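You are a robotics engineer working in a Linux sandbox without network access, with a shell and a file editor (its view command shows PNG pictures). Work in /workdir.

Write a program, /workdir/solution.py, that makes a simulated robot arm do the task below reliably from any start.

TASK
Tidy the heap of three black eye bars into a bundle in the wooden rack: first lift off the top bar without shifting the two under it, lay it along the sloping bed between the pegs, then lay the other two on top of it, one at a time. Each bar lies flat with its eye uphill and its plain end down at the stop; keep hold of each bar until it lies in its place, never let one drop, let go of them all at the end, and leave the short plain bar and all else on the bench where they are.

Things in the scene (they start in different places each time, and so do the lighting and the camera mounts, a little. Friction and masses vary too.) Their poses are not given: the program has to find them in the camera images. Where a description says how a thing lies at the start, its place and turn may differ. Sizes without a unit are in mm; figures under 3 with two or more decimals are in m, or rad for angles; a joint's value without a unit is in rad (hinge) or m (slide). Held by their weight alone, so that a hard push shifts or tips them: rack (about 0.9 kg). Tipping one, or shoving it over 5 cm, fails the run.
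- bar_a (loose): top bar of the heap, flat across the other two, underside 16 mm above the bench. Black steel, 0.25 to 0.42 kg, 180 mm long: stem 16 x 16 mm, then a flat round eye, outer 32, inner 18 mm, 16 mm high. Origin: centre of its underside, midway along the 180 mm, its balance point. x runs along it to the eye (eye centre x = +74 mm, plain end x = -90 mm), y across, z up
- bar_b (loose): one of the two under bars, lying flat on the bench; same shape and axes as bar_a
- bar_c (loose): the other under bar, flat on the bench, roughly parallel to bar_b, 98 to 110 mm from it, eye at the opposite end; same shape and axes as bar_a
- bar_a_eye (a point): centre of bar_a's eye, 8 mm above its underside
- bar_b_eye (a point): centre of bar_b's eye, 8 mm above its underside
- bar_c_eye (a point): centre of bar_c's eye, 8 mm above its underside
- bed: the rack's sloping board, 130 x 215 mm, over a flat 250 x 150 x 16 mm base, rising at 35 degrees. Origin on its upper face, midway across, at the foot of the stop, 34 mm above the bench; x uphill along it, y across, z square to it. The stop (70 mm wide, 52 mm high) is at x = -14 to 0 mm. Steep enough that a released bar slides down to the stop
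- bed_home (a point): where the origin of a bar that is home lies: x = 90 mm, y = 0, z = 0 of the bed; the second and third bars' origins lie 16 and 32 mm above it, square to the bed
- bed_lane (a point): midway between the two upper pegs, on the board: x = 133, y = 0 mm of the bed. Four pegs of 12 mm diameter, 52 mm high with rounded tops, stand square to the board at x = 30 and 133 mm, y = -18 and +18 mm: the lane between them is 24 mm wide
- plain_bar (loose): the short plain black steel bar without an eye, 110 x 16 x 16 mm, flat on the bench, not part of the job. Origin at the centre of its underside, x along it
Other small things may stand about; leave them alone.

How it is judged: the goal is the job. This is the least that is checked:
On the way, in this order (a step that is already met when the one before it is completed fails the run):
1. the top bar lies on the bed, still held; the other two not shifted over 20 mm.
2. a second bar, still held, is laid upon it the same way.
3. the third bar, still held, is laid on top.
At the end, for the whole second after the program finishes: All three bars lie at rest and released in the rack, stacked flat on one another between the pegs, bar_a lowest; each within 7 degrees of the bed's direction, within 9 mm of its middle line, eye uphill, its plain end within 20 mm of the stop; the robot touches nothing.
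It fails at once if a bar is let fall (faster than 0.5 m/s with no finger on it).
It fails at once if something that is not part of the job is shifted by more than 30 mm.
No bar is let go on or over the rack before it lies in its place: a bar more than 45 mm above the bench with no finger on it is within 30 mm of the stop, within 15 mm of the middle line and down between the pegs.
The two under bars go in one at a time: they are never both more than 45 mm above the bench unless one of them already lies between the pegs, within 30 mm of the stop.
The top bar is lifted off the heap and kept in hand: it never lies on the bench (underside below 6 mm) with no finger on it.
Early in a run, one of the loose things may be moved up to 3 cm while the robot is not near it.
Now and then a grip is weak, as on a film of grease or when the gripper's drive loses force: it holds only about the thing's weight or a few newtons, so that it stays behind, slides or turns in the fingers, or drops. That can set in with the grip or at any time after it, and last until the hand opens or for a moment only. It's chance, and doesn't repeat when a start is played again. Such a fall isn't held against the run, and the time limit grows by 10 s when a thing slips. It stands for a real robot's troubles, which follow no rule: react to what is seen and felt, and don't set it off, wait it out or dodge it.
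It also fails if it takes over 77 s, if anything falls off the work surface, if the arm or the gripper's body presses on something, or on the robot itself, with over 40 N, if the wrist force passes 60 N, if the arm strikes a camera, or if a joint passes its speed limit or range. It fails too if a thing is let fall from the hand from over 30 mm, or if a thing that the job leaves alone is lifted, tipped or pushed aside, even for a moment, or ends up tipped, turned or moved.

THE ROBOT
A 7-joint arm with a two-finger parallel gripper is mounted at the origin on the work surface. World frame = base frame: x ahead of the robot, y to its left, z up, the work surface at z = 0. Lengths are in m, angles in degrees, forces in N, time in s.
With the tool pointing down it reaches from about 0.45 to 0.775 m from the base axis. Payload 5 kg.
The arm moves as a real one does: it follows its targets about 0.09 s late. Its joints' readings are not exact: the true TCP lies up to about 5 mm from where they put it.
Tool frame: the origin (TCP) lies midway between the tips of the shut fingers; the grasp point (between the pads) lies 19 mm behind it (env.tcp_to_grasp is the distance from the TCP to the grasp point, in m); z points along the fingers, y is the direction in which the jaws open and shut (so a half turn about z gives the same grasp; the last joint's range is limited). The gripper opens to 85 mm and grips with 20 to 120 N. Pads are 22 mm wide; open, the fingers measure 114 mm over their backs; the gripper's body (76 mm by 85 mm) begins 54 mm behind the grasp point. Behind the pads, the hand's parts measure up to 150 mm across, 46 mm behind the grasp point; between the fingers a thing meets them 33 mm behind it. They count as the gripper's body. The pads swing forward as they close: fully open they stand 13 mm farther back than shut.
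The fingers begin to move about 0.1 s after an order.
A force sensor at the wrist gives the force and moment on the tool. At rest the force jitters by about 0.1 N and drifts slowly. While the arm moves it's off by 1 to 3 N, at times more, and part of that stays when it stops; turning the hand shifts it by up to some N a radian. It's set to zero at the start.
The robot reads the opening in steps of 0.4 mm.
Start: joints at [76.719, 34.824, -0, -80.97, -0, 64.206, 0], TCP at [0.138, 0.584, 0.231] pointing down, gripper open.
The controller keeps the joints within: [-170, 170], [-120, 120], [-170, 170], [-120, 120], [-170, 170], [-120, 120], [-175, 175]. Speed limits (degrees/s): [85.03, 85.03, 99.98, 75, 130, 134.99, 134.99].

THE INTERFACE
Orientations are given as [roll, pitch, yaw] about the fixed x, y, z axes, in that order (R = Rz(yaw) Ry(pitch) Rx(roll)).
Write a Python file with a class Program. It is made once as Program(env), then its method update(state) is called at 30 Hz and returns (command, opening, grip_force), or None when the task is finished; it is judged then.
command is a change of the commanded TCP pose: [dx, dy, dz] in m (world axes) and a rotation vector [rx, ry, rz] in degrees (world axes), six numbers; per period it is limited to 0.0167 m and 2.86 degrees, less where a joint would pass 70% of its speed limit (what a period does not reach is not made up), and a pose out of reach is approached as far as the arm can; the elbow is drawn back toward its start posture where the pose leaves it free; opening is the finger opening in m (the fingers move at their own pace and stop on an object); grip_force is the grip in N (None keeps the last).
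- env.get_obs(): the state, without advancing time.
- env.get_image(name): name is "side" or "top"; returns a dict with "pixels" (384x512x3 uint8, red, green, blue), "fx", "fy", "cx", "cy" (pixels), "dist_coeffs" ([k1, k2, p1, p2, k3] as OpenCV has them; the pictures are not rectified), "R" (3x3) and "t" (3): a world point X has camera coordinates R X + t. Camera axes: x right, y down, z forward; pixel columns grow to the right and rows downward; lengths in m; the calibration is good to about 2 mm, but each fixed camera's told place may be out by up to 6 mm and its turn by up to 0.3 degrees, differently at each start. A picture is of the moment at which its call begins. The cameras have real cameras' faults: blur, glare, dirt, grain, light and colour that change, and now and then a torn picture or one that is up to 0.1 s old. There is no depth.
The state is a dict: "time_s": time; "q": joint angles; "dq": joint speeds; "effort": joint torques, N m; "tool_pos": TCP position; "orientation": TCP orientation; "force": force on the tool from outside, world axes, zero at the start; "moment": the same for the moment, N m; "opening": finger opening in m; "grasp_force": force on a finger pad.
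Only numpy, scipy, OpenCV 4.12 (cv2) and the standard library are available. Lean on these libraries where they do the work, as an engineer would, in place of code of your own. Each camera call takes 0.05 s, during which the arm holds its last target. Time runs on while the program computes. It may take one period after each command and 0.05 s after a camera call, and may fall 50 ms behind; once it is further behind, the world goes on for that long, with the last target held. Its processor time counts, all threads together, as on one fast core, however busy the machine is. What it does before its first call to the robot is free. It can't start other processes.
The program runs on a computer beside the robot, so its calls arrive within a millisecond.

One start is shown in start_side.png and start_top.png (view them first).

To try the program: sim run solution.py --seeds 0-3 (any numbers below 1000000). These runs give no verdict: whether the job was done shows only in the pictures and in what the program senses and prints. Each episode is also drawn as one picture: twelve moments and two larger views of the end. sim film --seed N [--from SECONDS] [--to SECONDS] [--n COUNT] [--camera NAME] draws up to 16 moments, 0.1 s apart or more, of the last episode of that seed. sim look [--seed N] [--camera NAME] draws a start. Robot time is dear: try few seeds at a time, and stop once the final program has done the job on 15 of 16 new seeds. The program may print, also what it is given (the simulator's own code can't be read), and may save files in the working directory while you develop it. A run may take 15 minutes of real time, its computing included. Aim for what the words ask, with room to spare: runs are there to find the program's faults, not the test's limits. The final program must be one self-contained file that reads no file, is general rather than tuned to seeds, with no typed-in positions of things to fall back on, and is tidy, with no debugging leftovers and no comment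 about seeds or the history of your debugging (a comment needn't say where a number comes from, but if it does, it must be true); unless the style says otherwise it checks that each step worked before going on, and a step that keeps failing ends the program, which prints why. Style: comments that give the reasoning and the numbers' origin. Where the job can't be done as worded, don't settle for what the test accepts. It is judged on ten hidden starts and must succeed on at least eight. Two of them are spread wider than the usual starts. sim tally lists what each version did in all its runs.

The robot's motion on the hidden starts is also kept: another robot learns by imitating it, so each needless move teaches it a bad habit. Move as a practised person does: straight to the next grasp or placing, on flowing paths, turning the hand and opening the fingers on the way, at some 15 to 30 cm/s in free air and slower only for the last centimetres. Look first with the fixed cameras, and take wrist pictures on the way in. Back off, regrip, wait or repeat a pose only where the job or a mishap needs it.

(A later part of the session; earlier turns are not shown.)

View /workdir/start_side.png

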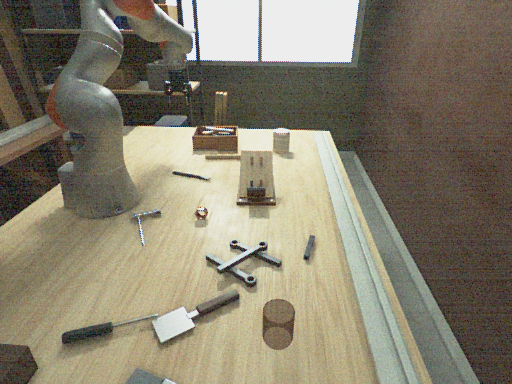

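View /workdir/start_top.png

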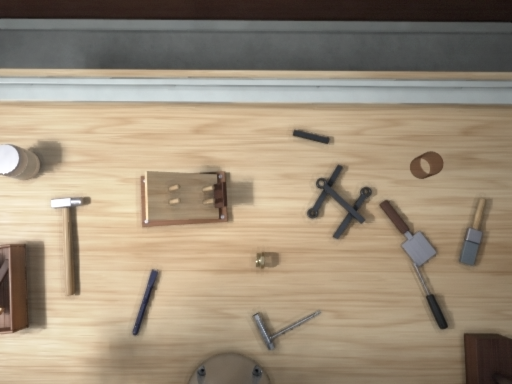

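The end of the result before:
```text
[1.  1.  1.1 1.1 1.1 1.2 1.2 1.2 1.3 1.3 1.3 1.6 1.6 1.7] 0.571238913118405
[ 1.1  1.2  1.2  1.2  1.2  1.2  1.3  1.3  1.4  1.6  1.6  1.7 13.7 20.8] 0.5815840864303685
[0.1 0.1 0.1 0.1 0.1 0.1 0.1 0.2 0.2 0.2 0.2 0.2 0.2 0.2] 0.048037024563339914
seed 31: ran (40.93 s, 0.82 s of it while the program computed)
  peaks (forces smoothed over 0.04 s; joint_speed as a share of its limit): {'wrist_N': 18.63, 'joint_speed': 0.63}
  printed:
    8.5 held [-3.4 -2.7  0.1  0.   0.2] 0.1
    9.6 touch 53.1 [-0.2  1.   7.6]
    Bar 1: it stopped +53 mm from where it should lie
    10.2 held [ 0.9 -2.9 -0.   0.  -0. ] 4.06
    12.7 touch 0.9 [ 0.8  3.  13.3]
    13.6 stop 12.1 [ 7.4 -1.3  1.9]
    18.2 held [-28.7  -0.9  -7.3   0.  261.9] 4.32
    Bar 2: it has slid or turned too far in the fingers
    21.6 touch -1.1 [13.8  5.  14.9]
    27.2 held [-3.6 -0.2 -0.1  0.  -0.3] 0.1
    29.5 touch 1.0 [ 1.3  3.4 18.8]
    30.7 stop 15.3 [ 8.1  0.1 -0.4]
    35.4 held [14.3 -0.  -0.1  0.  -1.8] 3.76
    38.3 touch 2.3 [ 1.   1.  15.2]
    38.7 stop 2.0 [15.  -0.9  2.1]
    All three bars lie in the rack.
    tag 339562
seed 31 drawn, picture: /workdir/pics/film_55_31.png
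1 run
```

```bash
cd /workdir; sed -n '1,75p' solution.py; echo ......; sed -n '/^# -* the job/,$p' solution.py | head -330
```

```bash
cd /workdir; sed -n '/    # ---- laying down/,$p' solution.py; awk 'length>120{print FILENAME": "FNR": "length}' solution.py; wc solution.py
```

```text
"""Stack the three eye bars of a heap in the sloping rack.

Seeing. The rack and the bars are found by fitting their 3-D edges to both fixed
cameras. Cameras and joints can disagree by a centimetre, while the lane leaves
4 mm to either side of a bar. So the held bar is looked at just above the pegs,
in the same pictures as the rack, where those errors cancel.

Moving. The hand's path is a sum of smooth, overlapping moves. Touch decides the
last millimetres: down onto the bed, then along it to the stop.

The job is written as a generator: each `yield` is one control period.
Units are m, rad, N and s.
"""
import itertools
from collections import deque

import cv2
import numpy as np
from scipy import fft
from scipy.ndimage import maximum_filter
from scipy.spatial.transform import Rotation

cv2.setNumThreads(1)

# Sizes from the task description.
BAR_HALF, BAR_SIDE = 0.090, 0.016
EYE_X, EYE_OUTER, EYE_INNER = 0.074, 0.016, 0.009
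SLOPE, BED_HEIGHT = np.radians(35), 0.034
PEG_HEIGHT, PEG_RADIUS = 0.052, 0.006
PEGS = [(x, y) for x in (0.030, 0.133) for y in (-0.018, 0.018)]
# Not in the description; fitted to pictures of the rack.
BASE_FRONT, BOARD_FRONT, BOARD_THICK = -0.035, -0.015, 0.012
# Link lengths of a KUKA iiwa 14, and the wrist-to-TCP length that they give for the start pose.
SHOULDER, UPPER_ARM, FOREARM, WRIST_TO_TCP = np.array([0, 0, 0.36]), 0.42, 0.40, 0.2994
# Shoulder-to-wrist distances that the elbow allows: 0.411 at its 120 degree limit, 0.82 when straight.
NEAREST, FARTHEST = 0.414, 0.800
# The part of the bench that is searched: what the arm can reach in front of it, plus a margin.
AREA = np.array([[0.240, -0.600], [0.888, 0.552]])

PERIOD = 1 / 30
LAG = 0.116            # from sending a target to reading it back, measured on steady moves
TRAVEL_SPEED, TURN_SPEED = 0.28, np.radians(72)   # the controller allows 0.5 m/s and 86 deg/s
WRIST_LIMIT = np.radians(160)   # of joint 7's 175 degrees, as it is only predicted roughly
GRIP = 30.0            # ample for a 4 N bar, yet the bar gives way in the pads if it meets something
JAW_OPEN = 0.050       # 17 mm to either side of a stem
TIP_HEIGHT = 0.005     # fingertips above a bar's underside: the TCP may be 5 mm lower than it reads
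GRASP_X = -0.004       # just short of the balance point, to keep the fingers clear of the upper pegs
STOP_GAP = 0.012       # the plain end comes down midway between the stop and the lower pegs' near side
FINGER_LIMITS = 0.050, 0.112   # along the bed: 22 mm wide fingers must stay between the pegs, from 36 to 127 mm
FINGER_RISE = 0.035    # how much of a finger is down among the pegs, above the middle of its grip
# The held bar is looked at 22 mm above the pegs and a little short of its place. From there the top
# camera sees its eye well apart from the eyes of the bars already laid.
LOOK_GAP, LOOK_HEIGHT = -0.010, 0.074
CREEP = 0.009          # the arm is stiff (about 35 N/mm, measured), so it must touch down slowly
TOUCH = 3.0            # force jitter in slow moves was measured at under 1 N
SEEN = 0.28            # least edge score of a thing that is there; true fits were seen to score 0.38 to 0.7
SENSOR_HEIGHT = 0.226  # of the force sensor above the grip, from the moment that a held bar's weight gives
TRIES = 4


class Failure(Exception):
    """The job can't go on."""


class Mishap(Exception):
    """A step went wrong in a way that a new look and a new grasp may mend."""


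class Slip(Mishap):
    """The bar has left the fingers."""


# ---------------------------------------------------------------- frames

def pose(xyz=(0, 0, 0), heading=0.0, rise=0.0):
......
# ---------------------------------------------------------------- the job

class Program:
    def __init__(self, env):
        self.env = env
        self.rack_finder, self.bar_finder = RackFinder(), BarFinder()
        self.corrections = {"top": np.zeros(6), "side": np.zeros(6)}
        self.first_top = self.last_top = None   # top views from the start and from the last grasp
        self.first_bars = []
        self.rack = None           # the rack's place
        self.bars = []             # places of the bars still to be laid; the first is next, or in hand
        self.level = 0             # how many bars have been laid
        self.offset = np.zeros(3)  # the hand as the cameras see it, less the hand as the joints have it
        self.offset_known = False
        self.half_turns = 0        # even: the held bar's eye is on the hand's +x side; odd: on its -x side
        self.held = np.zeros(5)    # how the bar sits in the hand, see held_bar()
        self.holding = False
        self.grip_forces = []      # the fingers' force since the held bar left its support
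        self.opening = JAW_OPEN
        self.state = self.motion = None
        self.loads = deque(maxlen=4)   # the latest forces and moments at the wrist
        self.script = self.job()

    def update(self, state):
        self.state = state
        self.loads.append(np.r_[state["force"], state["moment"]])
        self.grip_forces.append(state["grasp_force"])
        if self.motion is None:
            self.motion = Motion(state)
        try:
            next(self.script)
        except StopIteration:
            return None
        except Failure as failure:
            print(f"Stopped with {self.level} of 3 bars laid: {failure}")
            return None
        return self.motion.command(self.env.get_obs()), self.opening, GRIP

    def job(self):
        self.survey_bench()
        while self.bars:
            trouble = None
            for _ in range(TRIES):
                try:
                    in_place = trouble is not None and (yield from self.recover(trouble))
                    yield from self.pick(look_again=self.level == 0 and trouble is None)
                    if in_place:
                        yield from self.seat_again()
                    else:
                        yield from self.carry()
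                        yield from self.lay()
                    yield from self.release()
                    break
                except Mishap as mishap:
                    print(f"Bar {self.level + 1}: {mishap}")
                    self.motion.brake()
                    trouble = mishap
            else:
                raise Failure(f"the next bar was not laid in {TRIES} tries")
        yield from self.run_until(self.motion.add(shift(self.way_out()), 0.2).end)
        self.check_bundle()

    # ---- what is known

    @property
    def bed(self):
        return frame(self.rack) @ BED_IN_RACK

    def on_bed(self, gap, height):
        """Frame of a bar in line with the lane, `gap` from the stop and `height` above the board."""
        return self.bed @ pose((BAR_HALF + gap, 0, height))

    def lies_in_lane(self, place):
        """Whether a bar lies in the lane, eye uphill, about where the next one belongs."""
        error = place_of(np.linalg.inv(self.on_bed(0, self.level * BAR_SIDE)) @ frame(place))
        return bool(np.all(np.abs(error) < (0.02, 0.008, 0.012, 0.12, 0.08)))

    def stack_boxes(self):
        return [box for level in range(self.level) for box in BAR.boxes(self.on_bed(0, level * BAR_SIDE))]

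    def obstacles(self):
        """Boxes round all that is known, but for the next bar."""
        pegs = [(self.bed, (x - PEG_RADIUS, y - PEG_RADIUS, 0), (x + PEG_RADIUS, y + PEG_RADIUS, PEG_HEIGHT))
                for x, y in PEGS]
        return RACK.boxes(frame(self.rack)) + pegs + self.stack_boxes() + bar_boxes(self.bars[1:])

    def before_rack(self, point):
        """Whether a bar centred on `point` is in front of the stop, where the way to the lane is free."""
        return apply(np.linalg.inv(frame(self.rack)), point)[0] < -BAR_HALF

    def way_out(self):
        """The straight move along the fingers that takes them clear of the pegs or of the bench."""
        H = frame(self.motion.goal)
        x, y, height = apply(np.linalg.inv(self.bed), H[:3, 3])
        if -0.05 < x < 0.25 and abs(y) < 0.12 and height < 0.085:
            return min(0.100 - height, 0.12) * H[:3, 2]
        return max(0.095 - H[2, 3], 0) * H[:3, 2]

    # ---- looking

    def look(self, names=("side", "top"), shots=1):
        self.state = self.env.get_obs()
        pictures = [[self.env.get_image(name) for name in names] for _ in range(shots)]
        q1, q2 = np.radians(self.state["q"][:2])
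        elbow = apply(pose(SHOULDER, q1, np.pi / 2 - q2), (UPPER_ARM, 0, 0))
        arm = arm_boxes(hand_frame(self.state), elbow, self.state["opening"])
        return [View(series, self.corrections[name], arm) for name, series in zip(names, zip(*pictures))]

    def survey_bench(self):
        for _ in range(TRIES):
            side, top = self.look(shots=3)
            places, corrections, worst = survey(top, side, self.rack_finder.find(top), self.bar_finder.heap(top))
            if worst > SEEN:
                self.rack, *self.bars = places
                self.corrections, self.first_bars = corrections, places[1:]
                self.first_top = self.last_top = top
                return
        raise Failure("the rack and the heap can't be made out in the pictures")

    def track_bar(self, views, i, ignore):
        self.bars[i] = track(views, BAR, self.bars[i], bar_boxes(self.bars[:i] + self.bars[i + 1:]), ignore)

    def see_held_bar(self, views):
        """Update `held`, which includes the cameras' disagreement with the joints."""
        H = hand_frame(self.state) @ pose(heading=self.half_turns * np.pi)
        boxes, aside = RACK.boxes(frame(self.rack)), self.offset @ H[:3, 1]
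        expected = np.r_[self.held[0], aside, self.held[2:]]

        def to_frame(p):
            return H @ held_bar(p)

        # The first bar shows how far aside the hand really is. Later bars hang in front of others just
        # like them, so for those only a small change is believed.
        reach, sigma = (0.002, 0.0006) if self.offset_known else (0.014, 0.01)
        p, score = search(views, BAR, expected, {0: (0.014, 0.002), 1: (reach, 0.002), 2: (0.003, 0.003)},
                          boxes, to_frame)
        sigmas = 0.01, sigma, 0.001, 1e-5, 0.01   # the joints know the height better than the cameras do
        # It may also have slid down as far as its eye, or turned until it hangs. Chance edges can look like
        # that, so it takes less to believe it if the fingers felt something: their force was measured to
        # vary by under 0.2 N on the way with a bar that stayed put, and by over 1 N with one that moved.
        slipped, _ = search(views, BAR, p + (-0.020, 0, 0, 0, 0.25), {0: (0.032, 0.004), 4: (0.75, 0.05)}, boxes, to_frame)
        slipped, slipped_score = search(views, BAR, slipped, {0: (0.004, 0.002), 1: (reach, 0.002), 2: (0.006, 0.003),
                                                              4: (0.025, 0.025)}, boxes, to_frame)
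        if slipped_score > SEEN and score < (0.85 if np.ptp(self.grip_forces) > 0.5 else 0.6) * slipped_score:
            p, sigmas = slipped, (0.01, sigma, 0.003, 1e-5, 0.05)
            expected = np.r_[p[0], aside, p[2:]]
        self.held = fit(views, lambda q: [(BAR, to_frame(q))], p, sigmas, boxes, expected)

    def find_fallen_bar(self, views, near):
        """The place of the bar that fell at about `near`, or None."""
        top, finder, obstacles = views[-1], self.bar_finder, self.obstacles()
        scores = finder.scores(top)
        before = np.maximum(finder.scores(self.first_top), finder.scores(self.last_top))
        jitter, found = np.arange(-0.006, 0.007, finder.STEP), []
        for outline in peaks(scores, finder.HEADINGS, finder.STEP, 60, 9):
            if np.linalg.norm(outline[:2] - near[:2]) > 0.35 or hidden(outline[None, :3], top.centre, top.blockers)[0]:
                continue
            # Tools, the plain bar and the rack's edges look much like a bar, but they were there before.
            now, then = (finder.best_near(s, outline, jitter, jitter, [-5, 0, 5])[1] for s in (scores, before))
            near_a_bar = any(np.linalg.norm((outline - bar)[:2]) < 0.04 for bar in self.first_bars + self.bars[:1])
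            another_bar = any(np.linalg.norm((outline - bar)[:2]) < 0.012 and abs(np.sin(outline[3] - bar[3])) < 0.12
                              for bar in self.bars[1:])
            if another_bar or then > 0.6 * now and not near_a_bar:
                continue
            highest = 0.045 if self.before_rack(outline[:3] + 0.04 * frame(self.rack)[:3, 0]) else 0.18
            found += [best_rest(views, places_behind(way, top.centre, highest), obstacles)
                      for way in (outline, reversed_bar(outline))]
            if len(found) == 10 or max(score for score, _ in found) > 0.55:
                break
        if not self.before_rack(near + 0.03 * frame(self.rack)[:3, 0]):
            # In the lane it has no outline of its own. It lies flat there, or with an end on the stop or pegs.
            # The bars below it lend it their edges, so this counts for less.
            heights = np.arange(self.level * BAR_SIDE, PEG_HEIGHT + 0.003, 0.004)
            gap, plain, eye = (a.ravel() for a in np.meshgrid(np.arange(-0.028, 0.005, 0.004), heights, heights))
            in_lane = pose(np.column_stack([BAR_HALF + gap, 0 * gap, (plain + eye) / 2]), 0, (eye - plain) / (2 * BAR_HALF))
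            score, place = best_rest(views, place_of(self.bed @ in_lane), obstacles)
            found.append((score * (0.9 if self.level else 1), place))
        score, place = max(found, key=lambda f: f[0], default=(0, None))
        return place if score > SEEN else None

    def check_bundle(self):
        """Touch has placed each bar. This only makes sure that the last one stayed when the hand left."""
        _, score = search(self.look(), BAR, np.zeros(2), {0: (0.009, 0.003), 1: (0.006, 0.002)},
                          RACK.boxes(frame(self.rack)), lambda d: self.on_bed(0, 2 * BAR_SIDE) @ pose(d @ np.eye(2, 3)))
        if score < SEEN:
            raise Failure("the last bar is not seen lying in its place")
        print("All three bars lie in the rack.")

    # ---- waiting and feeling

    def tick(self):
        """One period. An empty gripper shuts fully, so a lost bar shows at once in the opening."""
        yield
        if self.holding and self.state["opening"] < BAR_SIDE / 2:
            self.holding = False
            raise Slip("it slipped from the fingers")

    def run_until(self, time, limit=np.inf):
        """Follow the plan, but spring back if the hand meets something with more than `limit`."""
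        while self.motion.clock < time:
            yield from self.tick()
            if np.linalg.norm(self.state["force"]) > limit:
                here = nearest_turn(place_of(hand_frame(self.state)), self.motion.sent[3])
                self.motion.hold(here + shift(0.005 * self.state["force"] / np.linalg.norm(self.state["force"])))
                yield
                yield
                raise Mishap("the hand met something")

    def wait(self, seconds):
        yield from self.run_until(self.motion.clock + seconds)

    def feel(self, direction, distance, pace, bed_down_at=None):
        """Advance by at most `distance`, at pace(way gone), until something pushes back.

        Given the way at which a bar should land, creep on after a light touch, so that a bar held askew
        turns and lies flat. That ends at twice the force or, as a weak grip can't press any harder, once
        the bar has been borne for 5 mm and is past its landing.
        Returns the way gone and the contact's force and moment, or None for those if nothing was met.
        """
        motion, start, baseline = self.motion, self.motion.goal, np.mean(self.loads, axis=0)
        sent = speed = clear_until = 0.0
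        top_speed, firm = np.inf, 2 * TOUCH if bed_down_at else TOUCH
        while True:
            gone = (self.state["tool_pos"] - start[:3]) @ direction
            load = self.loads[-1] - baseline
            push, creeping = -load[:3] @ direction, speed <= 1.5 * CREEP
            if push < TOUCH or not creeping:
                clear_until = gone
            done = push > firm or gone > max(clear_until + 0.005, bed_down_at or 0)
            if done or push > TOUCH and not creeping:
                # The target runs ahead of the arm. Pull it back as far behind for a period, to stop short.
                motion.hold(start + shift((2 * gone - sent) * direction))
                yield from self.tick()
                sent, speed, top_speed = gone - 0.0002, 0.0, CREEP
                motion.hold(start + shift(sent * direction))
                if done:
                    return gone, load
            elif gone > distance:
                return gone, None
            speed = min(speed + 0.25 * PERIOD, pace(sent), top_speed)   # speeding up at 0.25 m/s^2
            sent += speed * PERIOD
            motion.base = motion.base + shift(speed * PERIOD * direction)
            yield from self.tick()

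    # ---- picking up

    def plan_grasps(self, bars, heading, held):
        """The least turning that moves `bars` in order: (turning, the first's half turns and hand place).

        Each bar can be held in two ways, and joint 7 must stay in range at both ends of its trip.
        """
        options = []
        for half_turns in range(-3, 4):
            pick = hand_for(frame(bars[0]), held_bar(held), half_turns) - shift(self.offset)
            lay = wrist_turn(hand_for(self.on_bed(STOP_GAP, 0), held_bar(held), half_turns))
            excess = max(abs(last_joint(pick)), abs(last_joint(lay))) - WRIST_LIMIT
            if excess < 0.2:
                turning = abs(pick[3] - heading) + abs(lay[3] - pick[3]) + (10 + excess) * (excess > 0)
                if len(bars) > 1:
                    turning += self.plan_grasps(bars[1:], lay[3], np.zeros(5))[0]
                options.append((turning, half_turns, pick))
        if not options:
            raise Failure("the wrist can't turn a bar to lie along the bed")
        return min(options, key=lambda option: option[0])

    def choose_lean(self, margin=0.006):
        """How far the hand must lean on the next bar for the wrist to stay in reach at both ends.

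        Over a rack near the base, a hand square to the bed would need the elbow past its limit.
        """
        options = []
        for lean in np.radians([0, 8, 16, 24]):
            pick, *lay = (spare_reach(hand_for(bar, held_bar(leaning_grip(lean, 0)), 0)) for bar in (
                frame(self.bars[0]), self.on_bed(LOOK_GAP, LOOK_HEIGHT), self.on_bed(0, self.level * BAR_SIDE)))
            if pick > 0 and min(lay) > margin:
                return lean
            options.append((min(pick, *lay), lean))
        return max(options)[1]

    def choose_grip(self):
        """How to hold the next bar, and how wide to open, so that the fingers have room.

        Bars of the heap leave room for the usual grip; one that has fallen may not.
        """
        obstacles, lean, options = self.obstacles(), self.choose_lean(), []
        slides = (0, 0.012, -0.012) if lean else (0, 0.012, -0.012, 0.024)
        for opening, slide in itertools.product((JAW_OPEN, 0.038, 0.030), slides):
            held = leaning_grip(lean, slide)
            across = opening / 2 + np.array([0, 0.007, 0.014])
            fingers = np.array(list(itertools.product((-0.011, 0, 0.011), np.r_[-across, across], (0.002, 0.02, 0.04))))
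            fingers = apply(frame(self.bars[0]) @ np.linalg.inv(held_bar(held)), fingers)
            options.append((inside(fingers, obstacles, 0.003).sum(), held, opening))
            if options[-1][0] == 0:
                break
        return min(options, key=lambda option: option[0])[1:]

    def pick(self, look_again):
        """Bring the open hand down over the next bar and close it on the stem."""
        motion, leave = self.motion, self.way_out()
        # Untouched, the two under bars may go in either order.
        free_order = self.level == 1 and all(abs(bar[2]) < 0.002 for bar in self.bars)
        orders = [self.bars, self.bars[::-1]] if free_order else [self.bars]
        self.bars = min(orders, key=lambda bars: self.plan_grasps(bars, motion.goal[3], np.zeros(5))[0])
        self.held, self.opening = self.choose_grip()
        _, self.half_turns, goal = self.plan_grasps(self.bars, motion.goal[3], self.held)

        up, change = frame(self.bars[0])[:3, 2], goal - motion.goal
        along, aside, _ = np.abs(change[:3] @ frame(self.bars[0])[:3, :3])
        if along < 0.025 and aside < 0.012 and np.linalg.norm(change[3:]) < 0.15:
            # The hand is still over the bar that it lost: go straight back down.
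            yield from self.run_until(motion.add(change, 0.1).end, limit=15)
        else:
            # Coming from high up, stay high for long: the way may lead over the rack.
            arrive = (0.09 if self.before_rack(goal[:3]) else max(0.21 - goal[2], 0.09)) * up
            coming_in = motion.glide(goal, leave, arrive, late_descent=not np.any(leave))
            if look_again:
                yield from self.run_until(coming_in.start, limit=20)
                yield from self.second_look(goal)
            yield from self.run_until(max(move.end for move in motion.moves), limit=20)

        self.opening = 0.0
        yield
        if self.before_rack(goal[:3]):
            # The arm is off the rack and the fingers take their time: see where the rack stands now.
            views = self.look()
            self.last_top = views[-1]
            yield
            self.rack = track(views, RACK, self.rack, self.stack_boxes())
        deadline = motion.clock + 0.8
        while self.state["grasp_force"] < GRIP / 2 and motion.clock < deadline:
```

```text
    # ---- laying down

    def carry(self):
        """Lift the bar clear and bring it over the pegs, turning and tilting it on the way."""
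        here = self.motion.goal
        goal = hand_for(self.on_bed(LOOK_GAP, LOOK_HEIGHT), held_bar(self.held), self.half_turns)
        up, lane = frame(self.bars[0])[:3, 2], place_of(np.linalg.inv(self.bed) @ frame(self.bars[0]))
        if self.before_rack(here[:3]):                       # the way rises with the bed
            leave, arrive = 0.09 * up, np.zeros(3)
        elif abs(lane[1]) < 0.008 and abs(lane[3]) < 0.1:    # it fell between the pegs
            leave, arrive = 0.03 * up, np.zeros(3)
        else:                                                # the way may lead over the board's top
            leave, arrive = max(0.23 - here[2], 0.09) * up, np.array([0, 0, 0.09])
        last = self.motion.glide(wrist_turn(goal - shift(self.offset)), leave, arrive)
        yield from self.wait(0.3)   # by now it is off its support
        self.grip_forces.clear()
        yield from self.run_until(last.end, limit=25)

    def lay(self):
        """Line the bar up with the lane, lower it until it lies, and slide it to the stop."""
        motion, floor, top = self.motion, self.level * BAR_SIDE, LOOK_HEIGHT - 0.004
        extra_gap = nudge = 0.0

        def pace(gone):
            """Moderate past the pegs' tops, and slowing to a creep just above where it should land."""
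            height = top - gone
            return np.clip(5 * (height - floor - 0.003), CREEP, 0.04 if height > PEG_HEIGHT - 0.008 else 0.06)

        for _ in range(TRIES):
            views = self.look()
            in_the_way = self.stack_boxes() + BAR.boxes(self.on_bed(0, LOOK_HEIGHT))
            self.rack = track(views, RACK, self.rack, in_the_way, ignore=0.005)
            self.see_held_bar(views)
            # Where along the bed the pads, and the fingers at peg-top height, will be once the bar is home.
            fingers = BAR_HALF + GRASP_X - self.held[0] + np.array([0, FINGER_RISE * np.tan(self.held[4])])
            gap = min(STOP_GAP + extra_gap, FINGER_LIMITS[1] - fingers.max())
            if gap < 0.005 or fingers.min() < FINGER_LIMITS[0] or not -0.3 < self.held[4] < 0.55:
                raise Mishap("it has slid or turned too far in the fingers")

            uphill, aside, up = self.bed[:3, :3].T
            goal = hand_for(self.on_bed(gap, top), held_bar(self.held), self.half_turns) + shift(nudge * aside)
            lining_up = motion.add(nearest_turn(goal, motion.goal[3]) - motion.goal, 0.1)
            yield from self.run_until(lining_up.end - 0.15)
            gone, load = yield from self.feel(-up, top - floor + 0.011, pace, bed_down_at=top - floor)
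            yield from self.wait(0.13)   # for the force to die away, and for a slip to show: it feels like a touch

            # A bar that has slid down the pads lands early, but never as high as on a peg's shoulder.
            height = top - gone
            if load is not None and height < min(floor + 0.013, PEG_HEIGHT - 0.011):
                self.offset += (self.held[1] - nudge - self.offset @ aside) * aside
                self.offset_known = True
                yield from self.slide_home(gap)
                return
            print(f"Bar {self.level + 1}: it stopped {1000 * (height - floor):+.0f} mm from where it should lie")
            if load is not None:
                # The moment about the grip tells where the bar struck: with its plain end on the stop, or with
                # one side on a peg. A step of 5 mm mends an error of 1 to 9; if it doesn't, try the other side.
                moment = load[3:] + np.cross(SENSOR_HEIGHT * hand_frame(self.state)[:3, 2], load[:3])
                if moment @ aside > 0.05 * (load[:3] @ up) and not extra_gap:
                    extra_gap = 0.006
                else:
                    nudge = -nudge or -0.005 * np.sign(moment @ uphill)
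            yield from self.run_until(motion.add(shift((gone + 0.004) * up), 0.1).end)
        raise Mishap("it won't go down between the pegs")

    def seat_again(self):
        """Press down, and slide home, a bar that was grasped anew where it fell into its place."""
        yield from self.wait(0.15)
        _, load = yield from self.feel(-self.bed[:3, 2], 0.009, lambda gone: CREEP)
        if load is None:
            raise Mishap("nothing bears it in the lane")
        yield from self.wait(0.13)
        yield from self.slide_home(0.004)

    def slide_home(self, gap):
        """Slide the lying bar down to the stop. Should a weak grip hide the contact, the distance ends it."""
        yield from self.feel(-self.bed[:3, 0], gap + 0.012, lambda gone: 0.025 if gone < gap - 0.005 else 0.012)

    def release(self):
        self.holding, self.opening = False, JAW_OPEN
        self.bars.pop(0)
        self.level += 1
        yield
        if self.bars:   # the arm is off the heap while the fingers open: see how the other bars lie now
            views = self.look()
            for i in range(len(self.bars)):
                yield
                self.track_bar(views, i, ignore=0.005)
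        deadline = self.motion.clock + 1.0
        while self.state["opening"] < BAR_SIDE + 0.012:
            if self.motion.clock > deadline:
                raise Failure("the fingers don't open")
            yield

    # ---- after a mishap

    def recover(self, trouble):
        """Get the hand empty and open, and find where the next bar lies. Returns whether that is its place."""
        motion = self.motion
        if self.holding:
            yield from self.put_back()
        self.opening = JAW_OPEN
        lost_at = np.array(self.state["tool_pos"])
        yield from self.wait(0.4)   # the fingers open and the bar comes to rest

        home = place_of(self.on_bed(0, self.level * BAR_SIDE))
        x, y, height = apply(np.linalg.inv(self.bed), lost_at)
        if isinstance(trouble, Slip) and 0.04 < x < 0.13 and abs(y) < 0.015 and height < PEG_HEIGHT:
            self.bars[0] = home   # it was already between the pegs and below the stop's top
            return True
        if np.linalg.norm(lost_at - self.bars[0][:3]) < 0.08 and self.before_rack(lost_at):
            # It hardly left its place, and the side camera can confirm that from here.
            side = self.look(["side"])
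            place = track(side, BAR, self.bars[0], bar_boxes(self.bars[1:]), ignore=0.007)
            score = match(side, BAR, frame([place]), bar_boxes(self.bars[1:]))[0]
            if np.linalg.norm((place - self.bars[0])[:2]) < 0.012 and score > 0.38:
                self.bars[0] = place
                return False

        leave = self.way_out()
        yield from self.run_until(motion.glide(self.lookout(lost_at, leave), leave, np.zeros(3)).end, limit=25)
        for _ in range(2):
            views = self.look(shots=3)
            self.rack = track(views, RACK, self.rack, self.stack_boxes(), ignore=0.003)
            for i in range(1, len(self.bars)):
                self.track_bar(views, i, ignore=0.003)
            place = self.find_fallen_bar(views, lost_at)
            if place is not None:
                break
        else:
            raise Failure("the fallen bar can't be found")
        # The pictures can't tell for sure that a bar in the lane lies flat, so even that one is laid anew.
        self.bars[0] = home if self.lies_in_lane(place) else place
        return False

    def put_back(self):
        """Lay a badly held bar down where it came from (the top bar: on the heap), to grasp it anew."""
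        motion = self.motion
        goal = hand_for(pose((0, 0, 0.015)) @ frame(self.bars[0]), held_bar(self.held * (1, 0, 1, 0, 1)), self.half_turns)
        goal = wrist_turn(goal - shift(self.offset))
        goal[4] = np.clip(goal[4], -0.7, 0.7)   # any steeper, and the hand's body would near the bench
        yield from self.run_until(motion.glide(goal, self.way_out(), np.array([0, 0, 0.09])).end, limit=25)
        yield from self.feel(np.array([0, 0, -1.0]), 0.025, lambda gone: 1.4 * CREEP, bed_down_at=0.015)
        self.holding = False

    def lookout(self, spot, leave):
        """The nearest hand place, swung about the base, from which the arm hides little round `spot`."""
        x, y = np.meshgrid(*[np.linspace(-0.13, 0.13, 5)] * 2)
        area = np.column_stack([spot[0] + x.ravel(), spot[1] + y.ravel(), np.full(x.size, 0.02)])
        here, options = self.motion.goal + shift(leave), []
        radius = np.clip(np.hypot(*here[:2]), 0.48, 0.62)   # well within reach
        for swing in np.radians([-15, 15, -25, 25, -35, 35, -50, 50]):
            bearing = np.arctan2(here[1], here[0]) + swing
            place = np.array([radius * np.cos(bearing), radius * np.sin(bearing), max(here[2], 0.22), here[3] + swing, 0])
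            H = frame(place)
            arm = arm_boxes(H, upright_elbow(H), JAW_OPEN)
            options.append((hidden(area, self.first_top.centre, arm).mean() + 0.25 * abs(swing), place))
        return min(options, key=lambda option: option[0])[1]
solution.py: 911: 123
solution.py: 945: 124
solution.py: 1263: 122
solution.py: 1278: 122
 1282  8425 66016 solution.py
```

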